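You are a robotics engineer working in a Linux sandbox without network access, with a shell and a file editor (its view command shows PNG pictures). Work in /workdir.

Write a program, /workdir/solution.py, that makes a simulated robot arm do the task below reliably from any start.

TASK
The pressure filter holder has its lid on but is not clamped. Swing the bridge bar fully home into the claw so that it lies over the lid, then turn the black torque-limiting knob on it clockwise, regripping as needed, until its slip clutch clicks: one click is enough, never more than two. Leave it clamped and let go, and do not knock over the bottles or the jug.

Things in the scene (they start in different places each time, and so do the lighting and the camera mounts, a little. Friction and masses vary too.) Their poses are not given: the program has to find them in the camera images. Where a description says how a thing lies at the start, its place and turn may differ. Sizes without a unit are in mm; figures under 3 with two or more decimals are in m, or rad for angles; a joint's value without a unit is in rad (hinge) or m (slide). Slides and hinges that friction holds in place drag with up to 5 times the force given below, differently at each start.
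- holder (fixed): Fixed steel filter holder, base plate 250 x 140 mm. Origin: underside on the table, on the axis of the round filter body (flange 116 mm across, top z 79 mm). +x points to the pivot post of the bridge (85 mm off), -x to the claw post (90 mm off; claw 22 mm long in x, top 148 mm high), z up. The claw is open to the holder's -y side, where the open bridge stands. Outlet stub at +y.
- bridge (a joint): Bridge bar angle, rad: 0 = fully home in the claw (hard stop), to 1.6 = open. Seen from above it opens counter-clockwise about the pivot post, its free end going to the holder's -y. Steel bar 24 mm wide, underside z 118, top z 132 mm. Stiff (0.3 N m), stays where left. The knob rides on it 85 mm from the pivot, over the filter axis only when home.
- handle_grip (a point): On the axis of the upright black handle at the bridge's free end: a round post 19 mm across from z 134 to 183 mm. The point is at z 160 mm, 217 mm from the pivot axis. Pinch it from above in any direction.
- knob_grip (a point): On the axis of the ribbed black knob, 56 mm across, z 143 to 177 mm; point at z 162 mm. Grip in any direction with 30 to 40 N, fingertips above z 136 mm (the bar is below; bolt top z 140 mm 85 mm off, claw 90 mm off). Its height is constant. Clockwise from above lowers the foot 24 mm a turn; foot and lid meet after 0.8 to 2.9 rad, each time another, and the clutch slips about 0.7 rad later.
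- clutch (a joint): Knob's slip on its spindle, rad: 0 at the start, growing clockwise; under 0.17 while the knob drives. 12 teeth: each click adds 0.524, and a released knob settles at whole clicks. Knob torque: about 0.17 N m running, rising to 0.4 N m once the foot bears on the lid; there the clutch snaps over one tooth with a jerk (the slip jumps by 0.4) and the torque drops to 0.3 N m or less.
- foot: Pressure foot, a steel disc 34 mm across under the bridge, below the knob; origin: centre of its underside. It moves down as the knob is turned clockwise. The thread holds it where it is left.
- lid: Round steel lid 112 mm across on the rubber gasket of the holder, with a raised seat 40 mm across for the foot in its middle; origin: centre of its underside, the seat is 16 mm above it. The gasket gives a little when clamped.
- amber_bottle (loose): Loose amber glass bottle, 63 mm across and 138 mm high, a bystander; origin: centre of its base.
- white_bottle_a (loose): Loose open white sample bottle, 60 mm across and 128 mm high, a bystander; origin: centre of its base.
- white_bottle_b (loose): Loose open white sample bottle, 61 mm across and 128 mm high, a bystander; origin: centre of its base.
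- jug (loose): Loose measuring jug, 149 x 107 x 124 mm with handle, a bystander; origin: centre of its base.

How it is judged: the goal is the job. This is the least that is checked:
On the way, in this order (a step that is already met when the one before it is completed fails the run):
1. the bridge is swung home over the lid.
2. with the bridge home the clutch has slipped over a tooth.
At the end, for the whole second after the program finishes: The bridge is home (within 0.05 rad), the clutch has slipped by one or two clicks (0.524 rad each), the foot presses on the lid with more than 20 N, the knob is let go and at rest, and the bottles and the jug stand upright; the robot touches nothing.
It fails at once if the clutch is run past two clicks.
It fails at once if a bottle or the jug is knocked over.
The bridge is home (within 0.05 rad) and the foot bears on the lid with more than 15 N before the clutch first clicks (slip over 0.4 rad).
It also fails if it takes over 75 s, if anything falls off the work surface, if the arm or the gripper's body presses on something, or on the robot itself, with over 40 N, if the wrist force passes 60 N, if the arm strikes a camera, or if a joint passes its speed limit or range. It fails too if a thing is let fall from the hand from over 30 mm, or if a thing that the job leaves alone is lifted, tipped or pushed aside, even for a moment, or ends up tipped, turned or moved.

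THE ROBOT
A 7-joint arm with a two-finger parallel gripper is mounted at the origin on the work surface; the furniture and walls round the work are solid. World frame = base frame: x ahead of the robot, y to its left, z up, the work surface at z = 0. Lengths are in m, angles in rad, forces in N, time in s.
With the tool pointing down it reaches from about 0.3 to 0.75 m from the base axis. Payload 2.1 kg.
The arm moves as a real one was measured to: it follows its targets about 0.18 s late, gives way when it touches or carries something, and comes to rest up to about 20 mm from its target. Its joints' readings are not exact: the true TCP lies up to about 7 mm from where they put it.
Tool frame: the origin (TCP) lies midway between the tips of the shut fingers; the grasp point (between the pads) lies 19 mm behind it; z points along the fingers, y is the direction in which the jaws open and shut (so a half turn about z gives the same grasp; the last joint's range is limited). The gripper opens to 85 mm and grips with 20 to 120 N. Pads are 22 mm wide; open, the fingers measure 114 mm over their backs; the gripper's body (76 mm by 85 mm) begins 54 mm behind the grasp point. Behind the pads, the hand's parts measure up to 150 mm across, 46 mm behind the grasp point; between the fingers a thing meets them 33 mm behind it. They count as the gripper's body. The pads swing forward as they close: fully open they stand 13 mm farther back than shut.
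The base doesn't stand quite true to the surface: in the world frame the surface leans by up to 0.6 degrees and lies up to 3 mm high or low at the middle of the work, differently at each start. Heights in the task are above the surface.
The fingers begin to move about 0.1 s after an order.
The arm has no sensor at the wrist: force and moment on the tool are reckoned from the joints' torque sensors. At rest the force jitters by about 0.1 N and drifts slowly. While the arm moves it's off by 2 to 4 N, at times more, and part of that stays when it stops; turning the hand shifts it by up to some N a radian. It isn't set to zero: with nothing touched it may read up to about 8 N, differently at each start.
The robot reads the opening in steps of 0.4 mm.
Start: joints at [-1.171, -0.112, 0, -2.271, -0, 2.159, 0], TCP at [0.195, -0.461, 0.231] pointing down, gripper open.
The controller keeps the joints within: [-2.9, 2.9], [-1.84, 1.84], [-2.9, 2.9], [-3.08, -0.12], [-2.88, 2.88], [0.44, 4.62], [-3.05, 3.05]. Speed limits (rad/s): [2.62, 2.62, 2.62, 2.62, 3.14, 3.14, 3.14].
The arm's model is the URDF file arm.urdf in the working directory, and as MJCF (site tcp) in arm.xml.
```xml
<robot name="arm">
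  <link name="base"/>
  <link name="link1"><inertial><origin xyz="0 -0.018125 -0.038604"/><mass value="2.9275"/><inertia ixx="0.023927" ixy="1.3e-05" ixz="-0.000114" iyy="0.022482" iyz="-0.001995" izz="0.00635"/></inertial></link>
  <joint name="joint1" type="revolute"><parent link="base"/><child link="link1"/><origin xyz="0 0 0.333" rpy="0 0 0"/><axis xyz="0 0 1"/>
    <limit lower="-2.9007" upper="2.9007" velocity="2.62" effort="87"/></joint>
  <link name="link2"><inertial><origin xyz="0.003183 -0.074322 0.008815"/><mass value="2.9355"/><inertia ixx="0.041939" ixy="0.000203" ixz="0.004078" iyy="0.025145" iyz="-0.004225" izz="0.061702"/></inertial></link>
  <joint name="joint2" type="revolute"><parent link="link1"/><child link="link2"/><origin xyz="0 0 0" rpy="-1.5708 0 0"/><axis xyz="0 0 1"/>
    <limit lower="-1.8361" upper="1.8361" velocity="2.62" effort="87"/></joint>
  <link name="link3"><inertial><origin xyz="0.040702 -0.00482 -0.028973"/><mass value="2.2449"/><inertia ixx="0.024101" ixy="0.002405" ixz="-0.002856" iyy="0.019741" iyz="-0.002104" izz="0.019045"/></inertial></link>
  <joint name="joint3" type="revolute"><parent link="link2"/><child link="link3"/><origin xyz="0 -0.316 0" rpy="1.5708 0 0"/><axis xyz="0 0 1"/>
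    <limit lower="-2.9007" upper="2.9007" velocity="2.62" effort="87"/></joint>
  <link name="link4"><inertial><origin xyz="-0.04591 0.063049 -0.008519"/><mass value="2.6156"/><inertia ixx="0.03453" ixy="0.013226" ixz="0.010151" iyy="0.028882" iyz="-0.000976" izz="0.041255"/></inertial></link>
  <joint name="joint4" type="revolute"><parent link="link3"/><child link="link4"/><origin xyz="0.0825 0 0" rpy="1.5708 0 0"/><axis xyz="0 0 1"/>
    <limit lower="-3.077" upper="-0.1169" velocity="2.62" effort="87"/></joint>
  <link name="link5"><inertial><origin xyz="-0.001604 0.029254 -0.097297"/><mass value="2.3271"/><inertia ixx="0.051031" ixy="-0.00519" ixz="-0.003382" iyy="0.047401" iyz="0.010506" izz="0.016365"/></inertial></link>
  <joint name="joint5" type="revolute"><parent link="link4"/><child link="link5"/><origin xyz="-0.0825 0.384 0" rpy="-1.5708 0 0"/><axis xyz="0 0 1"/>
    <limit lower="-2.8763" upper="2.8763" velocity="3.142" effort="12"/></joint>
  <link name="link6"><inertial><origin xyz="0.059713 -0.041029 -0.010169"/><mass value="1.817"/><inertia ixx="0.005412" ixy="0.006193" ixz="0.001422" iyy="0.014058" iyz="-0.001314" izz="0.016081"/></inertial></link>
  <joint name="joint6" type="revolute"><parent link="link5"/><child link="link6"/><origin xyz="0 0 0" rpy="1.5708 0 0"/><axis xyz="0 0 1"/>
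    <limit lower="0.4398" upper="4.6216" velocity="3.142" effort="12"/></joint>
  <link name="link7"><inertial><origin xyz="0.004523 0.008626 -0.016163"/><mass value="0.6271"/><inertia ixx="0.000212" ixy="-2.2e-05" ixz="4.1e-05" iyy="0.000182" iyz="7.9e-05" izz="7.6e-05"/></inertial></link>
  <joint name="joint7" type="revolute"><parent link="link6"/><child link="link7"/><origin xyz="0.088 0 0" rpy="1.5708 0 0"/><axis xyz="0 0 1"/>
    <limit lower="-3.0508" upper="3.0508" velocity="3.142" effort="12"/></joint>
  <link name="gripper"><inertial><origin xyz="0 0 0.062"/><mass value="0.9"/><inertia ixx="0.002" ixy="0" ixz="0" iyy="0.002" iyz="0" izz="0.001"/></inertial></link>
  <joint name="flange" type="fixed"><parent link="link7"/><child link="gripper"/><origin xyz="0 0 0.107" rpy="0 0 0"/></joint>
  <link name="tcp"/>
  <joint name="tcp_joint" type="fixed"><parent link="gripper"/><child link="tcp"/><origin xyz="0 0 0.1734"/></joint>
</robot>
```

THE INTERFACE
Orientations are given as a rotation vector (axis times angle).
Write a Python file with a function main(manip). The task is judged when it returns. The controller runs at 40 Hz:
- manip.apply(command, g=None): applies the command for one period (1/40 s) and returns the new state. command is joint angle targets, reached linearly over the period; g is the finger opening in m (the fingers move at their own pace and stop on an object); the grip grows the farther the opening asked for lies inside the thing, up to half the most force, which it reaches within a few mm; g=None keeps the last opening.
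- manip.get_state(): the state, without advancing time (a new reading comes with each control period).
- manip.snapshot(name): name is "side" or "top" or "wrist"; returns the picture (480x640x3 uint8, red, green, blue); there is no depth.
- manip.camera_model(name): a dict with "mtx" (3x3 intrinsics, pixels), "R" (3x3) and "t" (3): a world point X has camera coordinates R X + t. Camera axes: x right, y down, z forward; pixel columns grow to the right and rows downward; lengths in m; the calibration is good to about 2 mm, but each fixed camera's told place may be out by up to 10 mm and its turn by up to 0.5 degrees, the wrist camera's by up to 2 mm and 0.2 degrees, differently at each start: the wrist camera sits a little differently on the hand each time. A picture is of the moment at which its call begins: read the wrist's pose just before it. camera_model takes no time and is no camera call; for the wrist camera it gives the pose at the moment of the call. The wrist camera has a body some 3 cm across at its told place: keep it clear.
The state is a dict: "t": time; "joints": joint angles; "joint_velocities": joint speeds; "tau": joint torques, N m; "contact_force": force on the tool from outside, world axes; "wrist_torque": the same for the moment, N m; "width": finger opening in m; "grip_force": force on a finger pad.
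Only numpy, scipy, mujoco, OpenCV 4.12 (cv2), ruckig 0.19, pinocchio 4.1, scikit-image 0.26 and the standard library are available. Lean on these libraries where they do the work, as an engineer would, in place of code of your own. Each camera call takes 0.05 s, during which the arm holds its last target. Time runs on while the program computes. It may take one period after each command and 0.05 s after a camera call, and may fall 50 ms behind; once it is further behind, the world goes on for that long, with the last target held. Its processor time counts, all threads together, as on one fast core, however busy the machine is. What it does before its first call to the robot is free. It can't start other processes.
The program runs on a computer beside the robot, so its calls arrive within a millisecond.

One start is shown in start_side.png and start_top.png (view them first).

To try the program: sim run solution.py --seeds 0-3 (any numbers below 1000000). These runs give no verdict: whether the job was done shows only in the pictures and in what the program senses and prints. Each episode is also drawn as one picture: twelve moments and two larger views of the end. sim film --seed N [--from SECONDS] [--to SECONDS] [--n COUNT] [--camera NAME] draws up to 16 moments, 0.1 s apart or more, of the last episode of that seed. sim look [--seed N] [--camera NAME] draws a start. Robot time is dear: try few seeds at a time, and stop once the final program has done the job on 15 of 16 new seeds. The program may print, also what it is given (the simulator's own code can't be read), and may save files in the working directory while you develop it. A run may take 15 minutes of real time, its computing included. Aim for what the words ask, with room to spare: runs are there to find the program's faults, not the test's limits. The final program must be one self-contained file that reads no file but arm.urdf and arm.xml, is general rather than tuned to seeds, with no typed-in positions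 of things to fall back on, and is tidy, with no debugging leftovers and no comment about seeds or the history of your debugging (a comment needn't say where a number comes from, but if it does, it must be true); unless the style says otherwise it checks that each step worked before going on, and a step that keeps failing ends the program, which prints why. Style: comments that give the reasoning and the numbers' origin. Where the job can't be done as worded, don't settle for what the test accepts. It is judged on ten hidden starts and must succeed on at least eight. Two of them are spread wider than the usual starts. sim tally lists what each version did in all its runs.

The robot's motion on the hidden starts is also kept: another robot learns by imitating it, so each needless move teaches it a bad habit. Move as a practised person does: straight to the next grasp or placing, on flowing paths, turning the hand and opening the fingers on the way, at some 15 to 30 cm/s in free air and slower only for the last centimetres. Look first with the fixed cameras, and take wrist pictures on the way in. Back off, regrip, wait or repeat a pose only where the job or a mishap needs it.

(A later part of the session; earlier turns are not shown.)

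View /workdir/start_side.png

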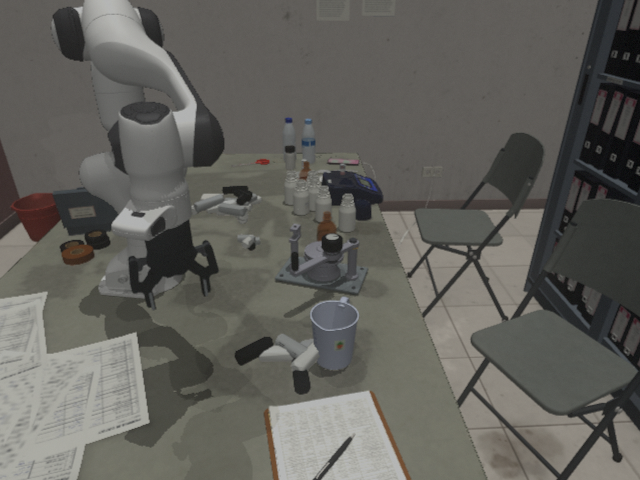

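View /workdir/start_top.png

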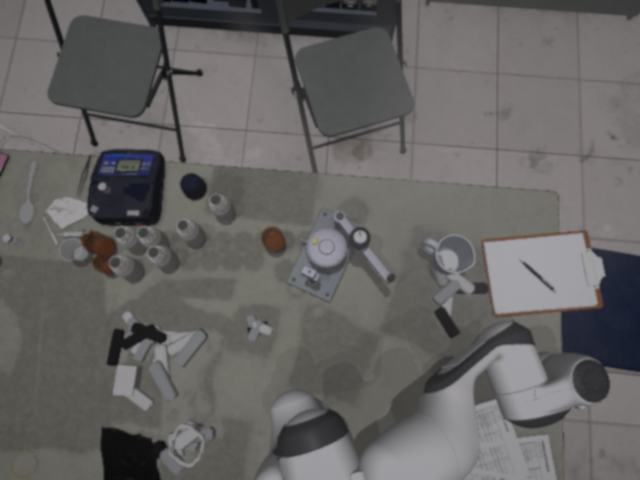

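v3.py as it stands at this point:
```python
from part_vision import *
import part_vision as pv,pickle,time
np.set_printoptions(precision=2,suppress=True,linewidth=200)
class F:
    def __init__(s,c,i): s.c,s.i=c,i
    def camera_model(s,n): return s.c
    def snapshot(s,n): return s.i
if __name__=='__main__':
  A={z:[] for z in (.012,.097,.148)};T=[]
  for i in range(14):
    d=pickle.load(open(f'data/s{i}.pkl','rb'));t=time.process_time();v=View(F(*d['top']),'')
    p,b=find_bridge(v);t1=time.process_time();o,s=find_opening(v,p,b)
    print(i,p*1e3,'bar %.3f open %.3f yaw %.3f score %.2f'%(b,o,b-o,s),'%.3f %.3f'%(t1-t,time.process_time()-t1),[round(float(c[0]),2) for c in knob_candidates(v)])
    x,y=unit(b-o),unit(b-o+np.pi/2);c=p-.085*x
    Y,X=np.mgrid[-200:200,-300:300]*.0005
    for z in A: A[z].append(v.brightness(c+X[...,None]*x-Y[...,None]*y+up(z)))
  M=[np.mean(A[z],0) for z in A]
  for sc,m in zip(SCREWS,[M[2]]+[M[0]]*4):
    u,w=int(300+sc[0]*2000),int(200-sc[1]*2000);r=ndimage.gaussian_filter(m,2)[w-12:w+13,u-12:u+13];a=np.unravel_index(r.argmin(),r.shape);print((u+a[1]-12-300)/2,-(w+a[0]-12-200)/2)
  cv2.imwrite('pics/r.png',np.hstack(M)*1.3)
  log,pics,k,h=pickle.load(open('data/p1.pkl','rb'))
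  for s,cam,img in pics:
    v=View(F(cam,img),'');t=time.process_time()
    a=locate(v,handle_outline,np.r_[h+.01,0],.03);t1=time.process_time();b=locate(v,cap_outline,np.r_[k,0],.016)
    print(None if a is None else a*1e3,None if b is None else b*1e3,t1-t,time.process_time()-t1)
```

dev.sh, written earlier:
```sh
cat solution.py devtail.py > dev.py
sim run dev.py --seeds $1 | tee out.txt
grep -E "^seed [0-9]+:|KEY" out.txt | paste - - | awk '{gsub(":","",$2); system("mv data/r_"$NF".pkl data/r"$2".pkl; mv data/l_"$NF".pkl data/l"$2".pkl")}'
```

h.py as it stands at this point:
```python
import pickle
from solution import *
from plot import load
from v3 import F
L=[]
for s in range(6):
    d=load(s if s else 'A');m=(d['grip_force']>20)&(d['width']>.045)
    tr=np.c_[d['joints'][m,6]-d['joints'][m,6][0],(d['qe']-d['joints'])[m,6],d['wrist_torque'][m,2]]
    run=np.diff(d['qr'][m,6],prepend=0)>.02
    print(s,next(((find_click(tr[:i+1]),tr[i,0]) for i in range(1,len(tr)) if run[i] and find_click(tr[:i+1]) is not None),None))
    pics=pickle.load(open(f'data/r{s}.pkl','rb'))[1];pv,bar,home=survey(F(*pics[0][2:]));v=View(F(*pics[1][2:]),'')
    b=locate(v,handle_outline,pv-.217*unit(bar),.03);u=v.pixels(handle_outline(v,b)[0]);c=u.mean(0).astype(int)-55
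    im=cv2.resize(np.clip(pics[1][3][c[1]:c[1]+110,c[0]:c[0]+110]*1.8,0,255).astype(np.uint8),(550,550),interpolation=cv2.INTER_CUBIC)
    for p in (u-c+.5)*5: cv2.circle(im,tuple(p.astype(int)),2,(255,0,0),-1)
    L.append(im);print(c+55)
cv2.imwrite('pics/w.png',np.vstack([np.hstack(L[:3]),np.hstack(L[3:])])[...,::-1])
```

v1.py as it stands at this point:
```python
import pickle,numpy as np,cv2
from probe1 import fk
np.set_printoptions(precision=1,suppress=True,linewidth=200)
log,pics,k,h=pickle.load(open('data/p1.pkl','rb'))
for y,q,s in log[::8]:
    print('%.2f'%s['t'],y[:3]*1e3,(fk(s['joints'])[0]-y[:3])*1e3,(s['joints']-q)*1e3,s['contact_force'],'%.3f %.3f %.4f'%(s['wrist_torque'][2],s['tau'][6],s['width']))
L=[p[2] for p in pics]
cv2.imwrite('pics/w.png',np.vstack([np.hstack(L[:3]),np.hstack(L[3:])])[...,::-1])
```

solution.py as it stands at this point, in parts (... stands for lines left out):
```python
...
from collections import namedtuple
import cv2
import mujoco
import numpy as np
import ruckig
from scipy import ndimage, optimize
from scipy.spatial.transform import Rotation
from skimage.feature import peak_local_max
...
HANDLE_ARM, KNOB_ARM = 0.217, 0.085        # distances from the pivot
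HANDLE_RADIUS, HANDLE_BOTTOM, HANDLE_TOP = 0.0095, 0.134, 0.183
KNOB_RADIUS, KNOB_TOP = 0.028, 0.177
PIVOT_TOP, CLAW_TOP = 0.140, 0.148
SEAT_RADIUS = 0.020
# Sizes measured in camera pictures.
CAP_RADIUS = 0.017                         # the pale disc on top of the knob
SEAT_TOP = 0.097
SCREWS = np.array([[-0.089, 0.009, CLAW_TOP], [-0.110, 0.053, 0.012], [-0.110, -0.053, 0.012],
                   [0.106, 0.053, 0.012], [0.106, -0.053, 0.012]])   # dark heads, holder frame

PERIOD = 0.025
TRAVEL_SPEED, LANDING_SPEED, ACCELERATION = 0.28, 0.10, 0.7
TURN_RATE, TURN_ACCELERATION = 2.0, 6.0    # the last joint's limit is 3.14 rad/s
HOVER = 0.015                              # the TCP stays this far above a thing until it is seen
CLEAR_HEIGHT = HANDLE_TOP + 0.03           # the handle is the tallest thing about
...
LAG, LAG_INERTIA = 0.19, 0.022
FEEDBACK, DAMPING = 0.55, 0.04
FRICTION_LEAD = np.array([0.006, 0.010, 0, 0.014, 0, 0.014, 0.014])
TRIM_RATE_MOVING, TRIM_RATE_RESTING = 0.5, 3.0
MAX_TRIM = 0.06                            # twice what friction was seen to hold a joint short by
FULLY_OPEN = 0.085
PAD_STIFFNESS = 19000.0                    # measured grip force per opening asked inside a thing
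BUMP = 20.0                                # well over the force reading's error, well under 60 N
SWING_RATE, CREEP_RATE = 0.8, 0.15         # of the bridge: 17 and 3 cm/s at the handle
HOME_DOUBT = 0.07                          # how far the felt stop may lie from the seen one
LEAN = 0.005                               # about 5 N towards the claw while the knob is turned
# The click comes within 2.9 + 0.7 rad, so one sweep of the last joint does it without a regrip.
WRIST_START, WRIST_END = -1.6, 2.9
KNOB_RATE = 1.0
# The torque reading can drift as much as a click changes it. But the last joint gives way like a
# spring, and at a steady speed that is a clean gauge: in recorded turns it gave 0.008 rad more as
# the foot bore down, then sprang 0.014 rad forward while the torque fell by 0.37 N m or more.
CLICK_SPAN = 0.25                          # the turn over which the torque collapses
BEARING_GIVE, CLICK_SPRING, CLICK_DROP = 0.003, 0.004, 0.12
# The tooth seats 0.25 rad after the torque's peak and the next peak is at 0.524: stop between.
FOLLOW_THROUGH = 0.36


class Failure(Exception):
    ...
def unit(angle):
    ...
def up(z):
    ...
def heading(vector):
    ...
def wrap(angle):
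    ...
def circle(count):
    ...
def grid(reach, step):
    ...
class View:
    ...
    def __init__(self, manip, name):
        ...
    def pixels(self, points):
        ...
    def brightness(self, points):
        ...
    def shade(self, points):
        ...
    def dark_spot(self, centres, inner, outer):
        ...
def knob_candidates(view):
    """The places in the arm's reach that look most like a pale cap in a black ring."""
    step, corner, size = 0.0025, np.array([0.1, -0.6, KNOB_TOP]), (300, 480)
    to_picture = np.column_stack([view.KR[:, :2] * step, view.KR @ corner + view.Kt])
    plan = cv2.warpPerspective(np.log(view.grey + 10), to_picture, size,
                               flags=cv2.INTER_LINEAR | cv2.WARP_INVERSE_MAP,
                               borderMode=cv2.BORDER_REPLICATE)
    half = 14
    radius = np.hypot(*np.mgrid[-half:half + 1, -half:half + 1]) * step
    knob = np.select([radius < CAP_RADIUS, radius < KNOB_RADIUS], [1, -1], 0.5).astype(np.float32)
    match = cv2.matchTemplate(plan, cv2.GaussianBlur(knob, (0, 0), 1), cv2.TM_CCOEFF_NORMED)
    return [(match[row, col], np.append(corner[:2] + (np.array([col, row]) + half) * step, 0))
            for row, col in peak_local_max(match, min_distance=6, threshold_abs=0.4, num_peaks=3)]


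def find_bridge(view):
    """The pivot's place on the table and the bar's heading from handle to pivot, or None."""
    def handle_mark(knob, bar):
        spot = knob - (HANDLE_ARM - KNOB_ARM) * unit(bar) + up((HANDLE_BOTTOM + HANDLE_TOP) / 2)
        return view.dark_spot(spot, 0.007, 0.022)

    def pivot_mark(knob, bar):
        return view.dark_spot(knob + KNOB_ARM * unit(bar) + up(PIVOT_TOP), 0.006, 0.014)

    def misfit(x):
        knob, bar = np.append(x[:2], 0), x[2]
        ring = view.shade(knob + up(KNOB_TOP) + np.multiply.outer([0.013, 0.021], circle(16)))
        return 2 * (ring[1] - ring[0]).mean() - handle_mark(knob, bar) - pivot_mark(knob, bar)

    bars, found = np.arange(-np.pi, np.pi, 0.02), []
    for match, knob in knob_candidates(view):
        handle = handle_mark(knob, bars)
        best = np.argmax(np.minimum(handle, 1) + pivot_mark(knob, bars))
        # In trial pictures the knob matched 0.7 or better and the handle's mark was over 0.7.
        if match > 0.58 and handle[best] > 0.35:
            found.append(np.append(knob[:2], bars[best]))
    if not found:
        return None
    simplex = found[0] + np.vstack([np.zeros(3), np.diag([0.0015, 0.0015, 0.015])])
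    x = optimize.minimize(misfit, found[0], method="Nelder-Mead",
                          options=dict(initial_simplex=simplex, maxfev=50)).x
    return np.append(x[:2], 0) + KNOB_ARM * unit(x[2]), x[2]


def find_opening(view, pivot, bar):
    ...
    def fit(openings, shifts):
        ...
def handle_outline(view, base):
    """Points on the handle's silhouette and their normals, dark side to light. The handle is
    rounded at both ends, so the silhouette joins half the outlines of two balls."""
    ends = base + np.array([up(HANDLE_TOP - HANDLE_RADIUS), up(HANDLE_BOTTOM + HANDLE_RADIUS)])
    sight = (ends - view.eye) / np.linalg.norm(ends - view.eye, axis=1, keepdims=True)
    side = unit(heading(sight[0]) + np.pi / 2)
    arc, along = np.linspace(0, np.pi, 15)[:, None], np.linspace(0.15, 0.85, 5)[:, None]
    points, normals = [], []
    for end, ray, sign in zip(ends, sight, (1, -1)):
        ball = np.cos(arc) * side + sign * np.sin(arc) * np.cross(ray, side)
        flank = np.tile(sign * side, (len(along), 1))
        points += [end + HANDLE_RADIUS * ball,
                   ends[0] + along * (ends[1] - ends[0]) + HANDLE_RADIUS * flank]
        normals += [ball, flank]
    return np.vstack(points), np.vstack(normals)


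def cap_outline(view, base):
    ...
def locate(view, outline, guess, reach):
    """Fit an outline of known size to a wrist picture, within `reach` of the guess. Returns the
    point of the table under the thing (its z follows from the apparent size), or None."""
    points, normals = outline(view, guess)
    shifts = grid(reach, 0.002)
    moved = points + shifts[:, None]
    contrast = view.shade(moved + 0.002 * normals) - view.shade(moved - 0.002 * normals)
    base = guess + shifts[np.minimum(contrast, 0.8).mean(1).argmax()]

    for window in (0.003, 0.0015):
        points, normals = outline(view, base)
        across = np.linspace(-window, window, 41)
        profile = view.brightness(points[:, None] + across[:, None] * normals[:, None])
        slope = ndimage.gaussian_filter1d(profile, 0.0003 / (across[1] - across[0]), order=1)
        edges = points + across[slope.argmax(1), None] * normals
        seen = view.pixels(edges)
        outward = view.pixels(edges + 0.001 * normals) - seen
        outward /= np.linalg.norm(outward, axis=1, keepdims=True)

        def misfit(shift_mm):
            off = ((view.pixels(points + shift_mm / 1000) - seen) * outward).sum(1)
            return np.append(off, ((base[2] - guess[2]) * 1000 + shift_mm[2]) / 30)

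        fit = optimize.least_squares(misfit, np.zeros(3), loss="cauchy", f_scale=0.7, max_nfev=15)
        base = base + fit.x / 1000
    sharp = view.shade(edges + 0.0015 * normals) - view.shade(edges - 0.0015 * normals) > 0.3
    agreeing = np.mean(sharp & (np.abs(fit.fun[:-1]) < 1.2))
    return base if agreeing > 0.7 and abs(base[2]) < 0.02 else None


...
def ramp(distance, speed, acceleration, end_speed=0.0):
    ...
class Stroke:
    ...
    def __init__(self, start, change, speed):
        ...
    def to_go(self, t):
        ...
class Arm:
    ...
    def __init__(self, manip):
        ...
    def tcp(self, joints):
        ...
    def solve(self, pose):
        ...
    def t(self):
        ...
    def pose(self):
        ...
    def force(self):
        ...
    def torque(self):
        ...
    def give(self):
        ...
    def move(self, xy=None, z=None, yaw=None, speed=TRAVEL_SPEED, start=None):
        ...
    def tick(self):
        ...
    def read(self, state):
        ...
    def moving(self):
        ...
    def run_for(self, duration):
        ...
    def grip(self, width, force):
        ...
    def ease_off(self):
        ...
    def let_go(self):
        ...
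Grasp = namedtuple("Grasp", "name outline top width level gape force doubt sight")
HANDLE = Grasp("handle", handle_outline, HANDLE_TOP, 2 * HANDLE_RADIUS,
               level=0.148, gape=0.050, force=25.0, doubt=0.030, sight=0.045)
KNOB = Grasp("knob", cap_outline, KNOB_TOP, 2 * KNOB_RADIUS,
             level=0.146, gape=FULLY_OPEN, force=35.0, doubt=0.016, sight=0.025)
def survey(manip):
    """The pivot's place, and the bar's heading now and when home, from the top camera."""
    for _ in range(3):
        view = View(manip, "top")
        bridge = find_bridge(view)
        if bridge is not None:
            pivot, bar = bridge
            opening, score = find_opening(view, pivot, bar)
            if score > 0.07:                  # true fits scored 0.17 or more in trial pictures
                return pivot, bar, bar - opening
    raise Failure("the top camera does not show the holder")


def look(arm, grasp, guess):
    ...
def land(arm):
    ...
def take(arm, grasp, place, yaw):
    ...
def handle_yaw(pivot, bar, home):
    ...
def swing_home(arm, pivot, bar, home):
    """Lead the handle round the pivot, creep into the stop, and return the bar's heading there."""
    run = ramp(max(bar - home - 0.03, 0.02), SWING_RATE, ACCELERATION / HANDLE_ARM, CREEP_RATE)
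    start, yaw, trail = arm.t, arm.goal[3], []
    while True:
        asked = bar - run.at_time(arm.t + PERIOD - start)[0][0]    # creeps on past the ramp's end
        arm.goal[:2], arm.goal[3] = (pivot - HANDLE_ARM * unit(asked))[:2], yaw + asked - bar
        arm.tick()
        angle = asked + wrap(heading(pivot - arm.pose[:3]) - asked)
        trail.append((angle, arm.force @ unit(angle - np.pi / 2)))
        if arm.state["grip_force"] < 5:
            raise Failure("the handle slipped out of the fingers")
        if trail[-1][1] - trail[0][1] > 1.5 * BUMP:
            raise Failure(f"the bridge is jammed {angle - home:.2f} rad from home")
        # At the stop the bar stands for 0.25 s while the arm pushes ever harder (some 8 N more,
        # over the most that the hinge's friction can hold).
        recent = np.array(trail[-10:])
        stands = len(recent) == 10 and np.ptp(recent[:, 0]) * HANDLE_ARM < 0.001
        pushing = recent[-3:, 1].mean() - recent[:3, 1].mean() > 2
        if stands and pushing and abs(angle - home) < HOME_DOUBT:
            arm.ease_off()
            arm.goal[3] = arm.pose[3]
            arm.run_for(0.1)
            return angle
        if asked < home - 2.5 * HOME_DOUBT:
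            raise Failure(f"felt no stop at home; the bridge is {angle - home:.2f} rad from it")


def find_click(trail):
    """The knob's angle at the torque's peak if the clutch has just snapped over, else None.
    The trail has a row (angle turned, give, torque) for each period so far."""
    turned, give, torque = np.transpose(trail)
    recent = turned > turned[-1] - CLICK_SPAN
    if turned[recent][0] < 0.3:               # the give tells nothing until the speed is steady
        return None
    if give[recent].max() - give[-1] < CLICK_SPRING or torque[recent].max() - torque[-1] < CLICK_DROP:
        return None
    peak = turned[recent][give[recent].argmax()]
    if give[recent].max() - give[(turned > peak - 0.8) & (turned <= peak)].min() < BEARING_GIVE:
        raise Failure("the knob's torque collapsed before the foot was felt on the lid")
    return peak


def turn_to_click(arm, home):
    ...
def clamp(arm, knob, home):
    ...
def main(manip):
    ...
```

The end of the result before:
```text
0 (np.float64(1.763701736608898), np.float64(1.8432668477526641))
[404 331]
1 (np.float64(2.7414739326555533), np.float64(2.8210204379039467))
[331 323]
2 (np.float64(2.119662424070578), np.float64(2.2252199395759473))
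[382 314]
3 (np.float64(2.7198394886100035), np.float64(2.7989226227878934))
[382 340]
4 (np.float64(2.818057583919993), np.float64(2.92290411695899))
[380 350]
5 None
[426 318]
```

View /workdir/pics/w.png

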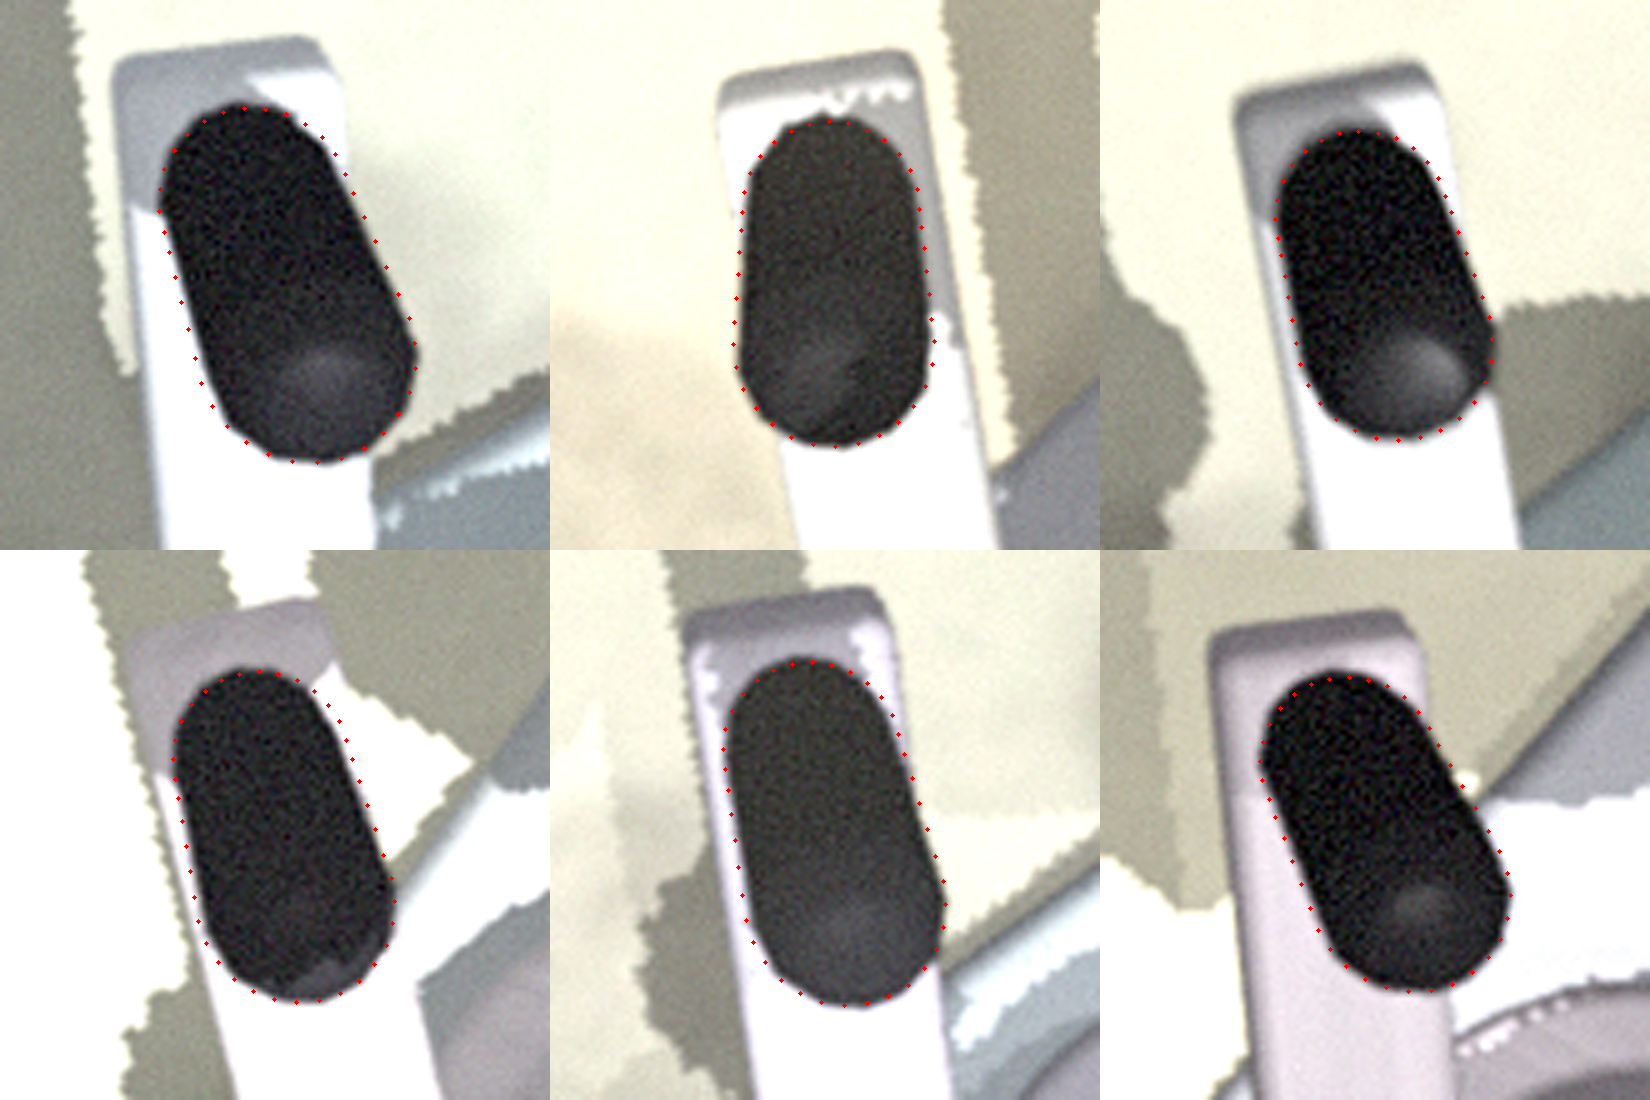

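```bash
cd /workdir; python - <<'E'
s=open('solution.py').read()
s=s.replace('''    ends = base + np.array([up(HANDLE_TOP - HANDLE_RADIUS), up(HANDLE_BOTTOM + HANDLE_RADIUS)])
''','''    ends, radii = base + np.outer(BALL_HEIGHTS, up(1)), BALL_RADII
''')
s=s.replace('''    for end, ray, sign in zip(ends, sight, (1, -1)):''','''    for end, radius, ray, sign in zip(ends, radii, sight, (1, -1)):''')
s=s.replace('''        points += [end + HANDLE_RADIUS * ball,
                   ends[0] + along * (ends[1] - ends[0]) + HANDLE_RADIUS * flank]''','''        points += [end + radius * ball,
                   (1 - along) * (ends[0] + radii[0] * flank) + along * (ends[1] + radii[1] * flank)]''')
s=s.replace('SEAT_TOP = 0.097\n','''BALL_HEIGHTS, BALL_RADII = (0.1735, 0.1435), (0.0095, 0.0095)   # the handle's two rounded ends
SEAT_TOP = 0.097
''')
open('solution.py','w').write(s)
E
cat > h2.py <<'E'
import pickle,solution as so
from solution import *
from v3 import F
V=[]
for s,z in enumerate([4.4,-.3,.1,-1.5,.7,-1.6]):
    pics=pickle.load(open(f'data/r{s}.pkl','rb'))[1];pv,bar,home=survey(F(*pics[0][2:]));V.append((View(F(*pics[1][2:]),''),pv-.217*unit(bar),z))
log,pics,k,h=pickle.load(open('data/p1.pkl','rb'))
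for i in (0,1,2,5): V.append((View(F(*pics[i][1:]),''),np.r_[h,0],4.4))
E=[];B=[]
for v,g,z in V:
    b=locate(v,handle_outline,g,.03);p,n=handle_outline(v,b);a=np.linspace(-.002,.002,81)
    e=p+a[ndimage.gaussian_filter1d(v.brightness(p[:,None]+a[:,None]*n[:,None]),6,order=1).argmax(1),None]*n
    u=v.pixels(e);o=v.pixels(e+.001*n)-u;E.append((u,o/np.linalg.norm(o,axis=1)[:,None]));B+=list(b[:2]*1e3)
def r(x):
    so.BALL_HEIGHTS,so.BALL_RADII=x[:2]/1e3,x[2:4]/1e3
    return np.concatenate([((v.pixels(handle_outline(v,np.r_[x[4+2*i:6+2*i],z]/1e3)[0])-E[i][0])*E[i][1]).sum(1) for i,(v,g,z) in enumerate(V)]+[[3*(x[0]+x[2]-183)]])
f=optimize.least_squares(r,np.r_[173.5,143.5,9.5,9.5,B],loss='soft_l1');print(f.x[:4],r(f.x).std())
print([round(locate(v,handle_outline,g,.03)[2]*1e3-z,1).item() for v,g,z in V])
E
python h2.py
```

```text
[173.89 140.86   9.12   9.11] 0.49106427947957354
[-0.4, 3.1, -5.9, 0.4, 4.4, -1.3, -0.3, -1.4, 1.3, 1.0]
```

```bash
cd /workdir; python - <<'E'
s=open('solution.py').read()
s=s.replace("(0.1735, 0.1435), (0.0095, 0.0095)   #","(0.174, 0.141), (0.0091, 0.0091)   #")
s=s.replace('''            return np.append(off, ((base[2] - guess[2]) * 1000 + shift_mm[2]) / 30)
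''','''            # Size tells the height only to a few mm, so it is drawn gently to the nominal one.
            return np.append(off, np.full(len(off), 0.1 * (base[2] * 1000 + shift_mm[2])))
''').replace("np.abs(fit.fun[:-1]) < 1.2","np.abs(fit.fun[:len(edges)]) < 1.5")
open('solution.py','w').write(s)
E
sh dev.sh 5-10; python ev.py 5 10; python plot.py 5
```

View /workdir/pics/e.png

View /workdir/pics/p.png

```text
seed 5: ran (15.1 s)
  peaks (forces smoothed over 0.04 s; joint_speed as a share of its limit): {'wrist_N': 12.72, 'joint_speed': 0.68}
  printed:
    KEY dccdf2
    handle_outline guess [ 432.3 -122.4    0. ] corr [ 3.5 -5.7 -1.4]
    Bridge home: its stop was felt -0.016 rad from where it was seen.
    cap_outline guess [579.8 -39.9  -1.4] corr [ 2.  -2.3  0.3]
    Clamped: the foot bore on the lid and the clutch clicked.
seed 6: ran (15.0 s)
  peaks (forces smoothed over 0.04 s; joint_speed as a share of its limit): {'wrist_N': 11.96, 'joint_speed': 0.67}
  printed:
    KEY 666749
    handle_outline guess [489.7 -98.6   0. ] corr [ 2.4 -2.1  2.4]
    Bridge home: its stop was felt -0.003 rad from where it was seen.
    cap_outline guess [586.3  42.4   2.4] corr [ 2.4 -1.3  0.5]
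    Clamped: the foot bore on the lid and the clutch clicked.
seed 7: ran (14.4 s)
  peaks (forces smoothed over 0.04 s; joint_speed as a share of its limit): {'wrist_N': 11.09, 'joint_speed': 0.67}
  printed:
    KEY 042921
    handle_outline guess [531.3 -60.5   0. ] corr [ 1.1 -6.9  1.1]
    Bridge home: its stop was felt -0.014 rad from where it was seen.
    cap_outline guess [595.2  98.5   1.1] corr [2.2 0.1 2.2]
    Clamped: the foot bore on the lid and the clutch clicked.
seed 8: ran (15.52 s)
  peaks (forces smoothed over 0.04 s; joint_speed as a share of its limit): {'wrist_N': 13.61, 'joint_speed': 0.67}
  printed:
    KEY 12d2c1
    handle_outline guess [ 426.  -114.7    0. ] corr [ 4.3  1.8 -1. ]
    Bridge home: its stop was felt -0.019 rad from where it was seen.
    cap_outline guess [514.2  67.4  -1. ] corr [ 3.  -1.3  2.3]
    Clamped: the foot bore on the lid and the clutch clicked.
seed 9: ran (14.17 s)
  peaks (forces smoothed over 0.04 s; joint_speed as a share of its limit): {'wrist_N': 12.56, 'joint_speed': 0.65}
  printed:
    KEY f4a4cc
    handle_outline guess [ 527.8 -166.4    0. ] corr [-8.9 -8.5  0.5]
    Bridge home: its stop was felt -0.007 rad from where it was seen.
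    cap_outline guess [522.3  18.2   0.5] corr [ 4.2 -0.1 -0.4]
    Clamped: the foot bore on the lid and the clutch clicked.
seed 10: ran (15.95 s)
  peaks (forces smoothed over 0.04 s; joint_speed as a share of its limit): {'wrist_N': 12.68, 'joint_speed': 0.68}
  printed:
    KEY 496d3c
    handle_outline guess [ 502.  -163.8    0. ] corr [  4.5 -11.2   1.6]
    Bridge home: its stop was felt -0.039 rad from where it was seen.
    cap_outline guess [611.5 -21.8   1.6] corr [ 2.5  1.4 -1.1]
    Clamped: the foot bore on the lid and the clutch clicked.
seed 5 drawn, picture: /workdir/pics/film_28_5.png
seed 6 drawn, picture: /workdir/pics/film_28_6.png
seed 7 drawn, picture: /workdir/pics/film_28_7.png
seed 8 drawn, picture: /workdir/pics/film_28_8.png
seed 9 drawn, picture: /workdir/pics/film_28_9.png
seed 10 drawn, picture: /workdir/pics/film_28_10.png
6 run
5 clicks [2.93] end-click 0.22 Tdrop 0.53 spring 13.0 noise 0.9 rise 7.2 grip 32-39 bridge 0.011 (0.30 0.30) yaw -0.60 open 0.78 wander [1.  1.2 0.3] T 13.7
6 clicks [2.8] end-click 0.21 Tdrop 0.29 spring 14.4 noise 0.5 rise 8.5 grip 33-39 bridge 0.008 (0.30 0.30) yaw -0.21 open 0.82 wander [2.  3.5 0.2] T 13.6
7 clicks [1.92] end-click 0.24 Tdrop 0.48 spring 11.4 noise 0.7 rise 7.8 grip 32-38 bridge 0.000 (0.29 0.30) yaw -0.07 open 0.89 wander [1.3 0.7 0.3] T 13.0
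8 clicks [2.9] end-click 0.21 Tdrop 0.44 spring 14.3 noise 0.7 rise 8.2 grip 33-38 bridge 0.007 (0.30 0.30) yaw -0.41 open 1.14 wander [1.3 1.7 0.2] T 14.1
9 clicks [1.85] end-click 0.22 Tdrop 0.48 spring 13.8 noise 0.6 rise 7.9 grip 33-39 bridge -0.000 (0.29 0.30) yaw 0.07 open 1.08 wander [1.2 1.3 0.2] T 12.8
10 clicks [3.4] end-click 0.24 Tdrop 0.49 spring 12.7 noise 0.8 rise 7.6 grip 33-39 bridge 0.012 (0.30 0.30) yaw -0.39 open 0.96 wander [0.8 1.3 0.2] T 14.6
```

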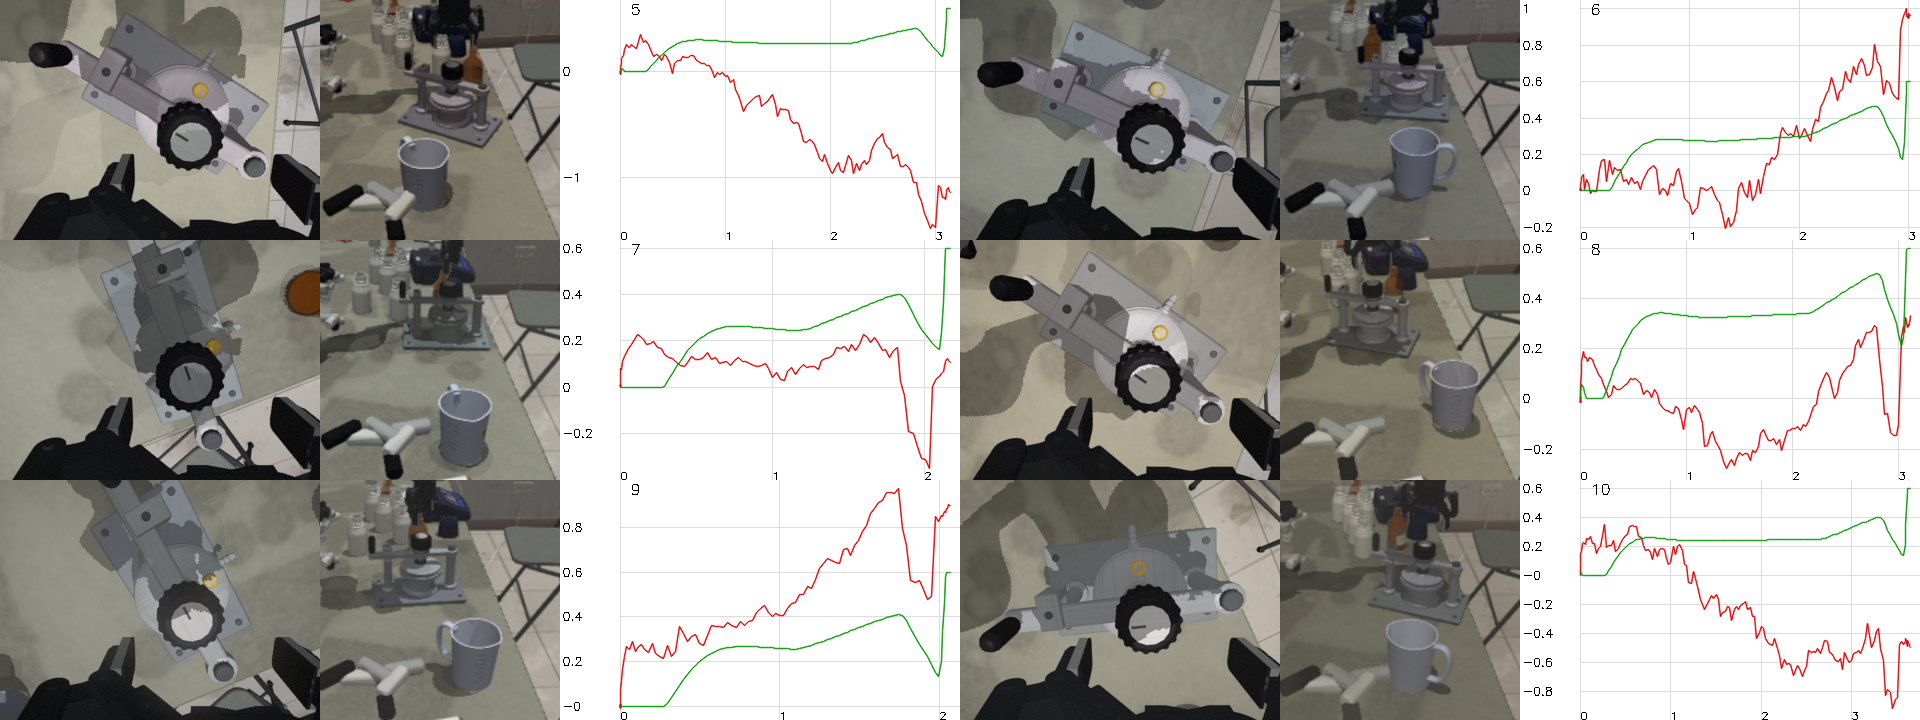

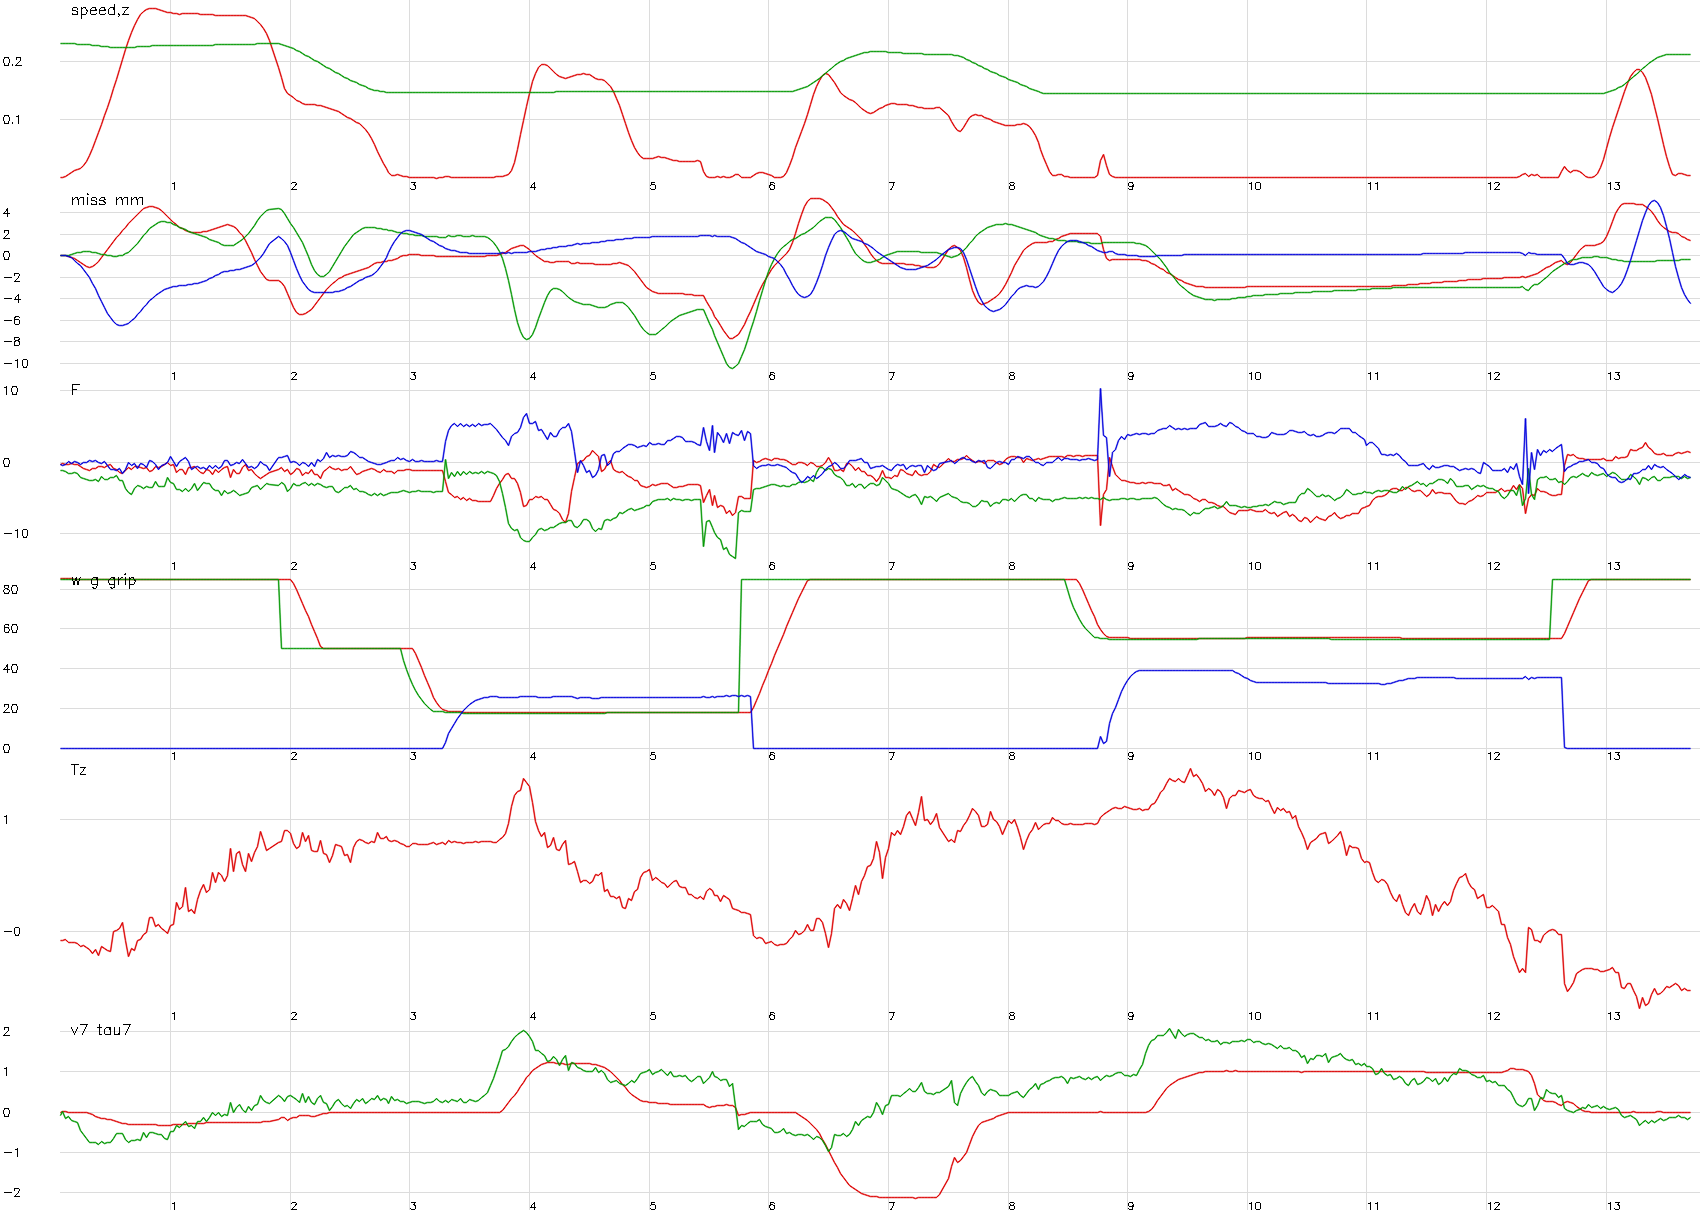

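```bash
cd /workdir; python - <<'E'
s=open('solution.py').read()
def rep(a,b):
    global s
    assert a in s,a
    s=s.replace(a,b)
rep('''then sprang 0.014 rad forward while the torque fell by 0.37 N m or more.''','''then sprang 0.011 to 0.014 rad forward; otherwise it fell by under 0.001.''')
rep('''    if give[recent].max() - give[-1] < CLICK_SPRING or torque[recent].max() - torque[-1] < CLICK_DROP:
        return None
''','''    # A fall in the torque reading makes sure sooner, but its drift must not hide a click.
    fell = torque[recent].max() - torque[-1] > CLICK_DROP
    if give[recent].max() - give[-1] < CLICK_SPRING * (1 if fell else 2):
        return None
''')
rep('''        # At the stop the bar stands for 0.25 s while the arm pushes ever harder (some 8 N more,
        # over the most that the hinge's friction can hold).
''','''        # At the stop the bar stands for 0.25 s while the arm, led well past home, pushes harder.
''')
rep("abs(angle - home) < HOME_DOUBT:","angle < home + HOME_DOUBT and asked < home - HOME_DOUBT:")
rep("asked < home - 2.5 * HOME_DOUBT","asked < home - 3 * HOME_DOUBT")
rep('''def find_bridge(view):
    """The pivot's place on the table and the bar's heading from handle to pivot, or None."""''','''def find_bridge(view, candidate):
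    """The pivot's place on the table and the bar's heading from handle to pivot, or None if the
    candidate knob has no black handle at the right distance."""''')
a=s.index('    bars, found =');b=s.index('    return np.append(x[:2], 0) + KNOB_ARM')
s=s[:a]+'''    bars = np.arange(-np.pi, np.pi, 0.02)
    handle = handle_mark(candidate, bars)
    best = np.argmax(np.minimum(handle, 1) + pivot_mark(candidate, bars))
    if handle[best] < 0.25:
        return None
    rough = np.append(candidate[:2], bars[best])
    simplex = rough + np.vstack([np.zeros(3), np.diag([0.0015, 0.0015, 0.015])])
    x = optimize.minimize(misfit, rough, method="Nelder-Mead",
                          options=dict(initial_simplex=simplex, maxfev=50)).x
'''+s[b:]
rep('''    return [(match[row, col], np.append(corner[:2] + (np.array([col, row]) + half) * step, 0))
''','''    return [np.append(corner[:2] + (np.array([col, row]) + half) * step, 0)
''')
rep("threshold_abs=0.4, num_peaks=3","threshold_abs=0.4, num_peaks=5")
rep("look most like a pale cap in a black ring.","look like a pale cap in a black ring, best first.")
rep('''        bridge = find_bridge(view)
        if bridge is not None:
            pivot, bar = bridge
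''','''        for candidate in knob_candidates(view):
            bridge = find_bridge(view, candidate)
            if bridge is None:
                continue
            pivot, bar = bridge
''')
rep("score > 0.07:","score > 0.09:")
open('solution.py','w').write(s)
open('so_dbg.py','w').write(s.replace("    return base if agreeing","    AG.append(agreeing)\n    return base if agreeing")+"\nAG=[]\n")
E
cat > st.py <<'E'
import pickle
from so_dbg import *
from v3 import F
rng=np.random.default_rng(0)
def var(i,k):
    i=i.astype(np.float32)
    return np.clip([i,i*.5+rng.normal(0,2,i.shape),i*1.6,cv2.GaussianBlur(i,(0,0),.7)+rng.normal(0,5,i.shape)][k],0,255).astype(np.uint8)
for s in range(14):
    cam,img=pickle.load(open(f'data/s{s}.pkl','rb'))['top'];o=[];fl=[-1]
    for k in range(4):
        v=View(F(cam,var(img,k)),'');C=knob_candidates(v);p,b=find_bridge(v,C[0]);op,sc=find_opening(v,p,b);o.append('%.3f %.3f (%.2f)'%(b,b-op,sc))
        for c in C[1:]:
            r=find_bridge(v,c)
            if r: fl.append(find_opening(v,*r)[1])
    print(s,*o,'false %.2f'%max(fl),sep=' | ')
for s in range(11):
    pics=pickle.load(open(f'data/r{s}.pkl','rb'))[1];pv,bar,home=survey(F(*pics[0][2:]));AG.clear();H=[];K=[]
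    for k in range(4):
        H.append(locate(View(F(pics[1][2],var(pics[1][3],k)),''),handle_outline,pv-.217*unit(bar),.03))
        K.append(locate(View(F(pics[2][2],var(pics[2][3],k)),''),cap_outline,H[0]+.217*unit(bar)-.085*unit(home),.016))
    print(s,np.round(AG,2),np.ptp(H,axis=0).max().round(4),np.ptp(K,axis=0).max().round(4))
E
python st.py
```

```text
0 | 0.577 -0.548 (0.24) | 0.576 -0.549 (0.22) | 0.578 -0.552 (0.24) | 0.579 -0.556 (0.16) | false 0.04
1 | 0.962 0.072 (0.21) | 0.960 0.065 (0.20) | 0.962 0.062 (0.22) | 0.965 0.065 (0.14) | false 0.06
2 | 0.590 -0.400 (0.23) | 0.583 -0.402 (0.22) | 0.613 -0.397 (0.24) | 0.575 -0.410 (0.14) | false 0.06
3 | 1.066 0.266 (0.36) | 1.066 0.261 (0.34) | 1.071 0.261 (0.36) | 1.067 0.262 (0.25) | false 0.07
4 | 0.576 -0.454 (0.25) | 0.575 -0.460 (0.23) | 0.579 -0.456 (0.24) | 0.572 -0.463 (0.18) | false 0.07
5 | 0.182 -0.598 (0.22) | 0.180 -0.600 (0.21) | 0.181 -0.594 (0.19) | 0.179 -0.601 (0.13) | false 0.05
6 | 0.614 -0.211 (0.28) | 0.611 -0.209 (0.26) | 0.615 -0.210 (0.29) | 0.619 -0.201 (0.19) | false 0.01
7 | 0.823 -0.067 (0.32) | 0.833 -0.062 (0.31) | 0.824 -0.066 (0.33) | 0.821 -0.069 (0.22) | false 0.03
8 | 0.733 -0.407 (0.27) | 0.726 -0.404 (0.26) | 0.731 -0.409 (0.19) | 0.726 -0.404 (0.19) | false 0.03
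9 | 1.152 0.067 (0.26) | 1.151 0.071 (0.23) | 1.151 0.066 (0.21) | 1.148 0.073 (0.16) | false 0.02
10 | 0.573 -0.392 (0.17) | 0.561 -0.389 (0.15) | 0.569 -0.391 (0.17) | 0.576 -0.414 (0.11) | false 0.03
11 | 0.926 0.096 (0.21) | 0.926 0.101 (0.18) | 0.926 0.101 (0.21) | 0.923 0.093 (0.13) | false 0.07
12 | 0.603 -0.322 (0.32) | 0.597 -0.318 (0.30) | 0.602 -0.318 (0.24) | 0.603 -0.317 (0.24) | false 0.05
13 | 0.452 -0.343 (0.27) | 0.452 -0.343 (0.25) | 0.452 -0.343 (0.24) | 0.458 -0.347 (0.18) | false 0.01
0 [1. 1. 1. 1. 1. 1. 1. 1.] 0.0002 0.0001
1 [1. 1. 1. 1. 1. 1. 1. 1.] 0.0001 0.0003
2 [1. 1. 1. 1. 1. 1. 1. 1.] 0.0004 0.0017
3 [0.98 1.   0.98 1.   0.98 1.   0.98 1.  ] 0.0002 0.0002
4 [1. 1. 1. 1. 1. 1. 1. 1.] 0.0003 0.0002
5 [1. 1. 1. 1. 1. 1. 1. 1.] 0.0002 0.0007
6 [1. 1. 1. 1. 1. 1. 1. 1.] 0.0002 0.0002
7 [1. 1. 1. 1. 1. 1. 1. 1.] 0.0001 0.0002
8 [1. 1. 1. 1. 1. 1. 1. 1.] 0.0006 0.0004
9 [1.   1.   1.   1.   1.   1.   0.98 1.  ] 0.0006 0.0003
10 [1. 1. 1. 1. 1. 1. 1. 1.] 0.0001 0.0004
```

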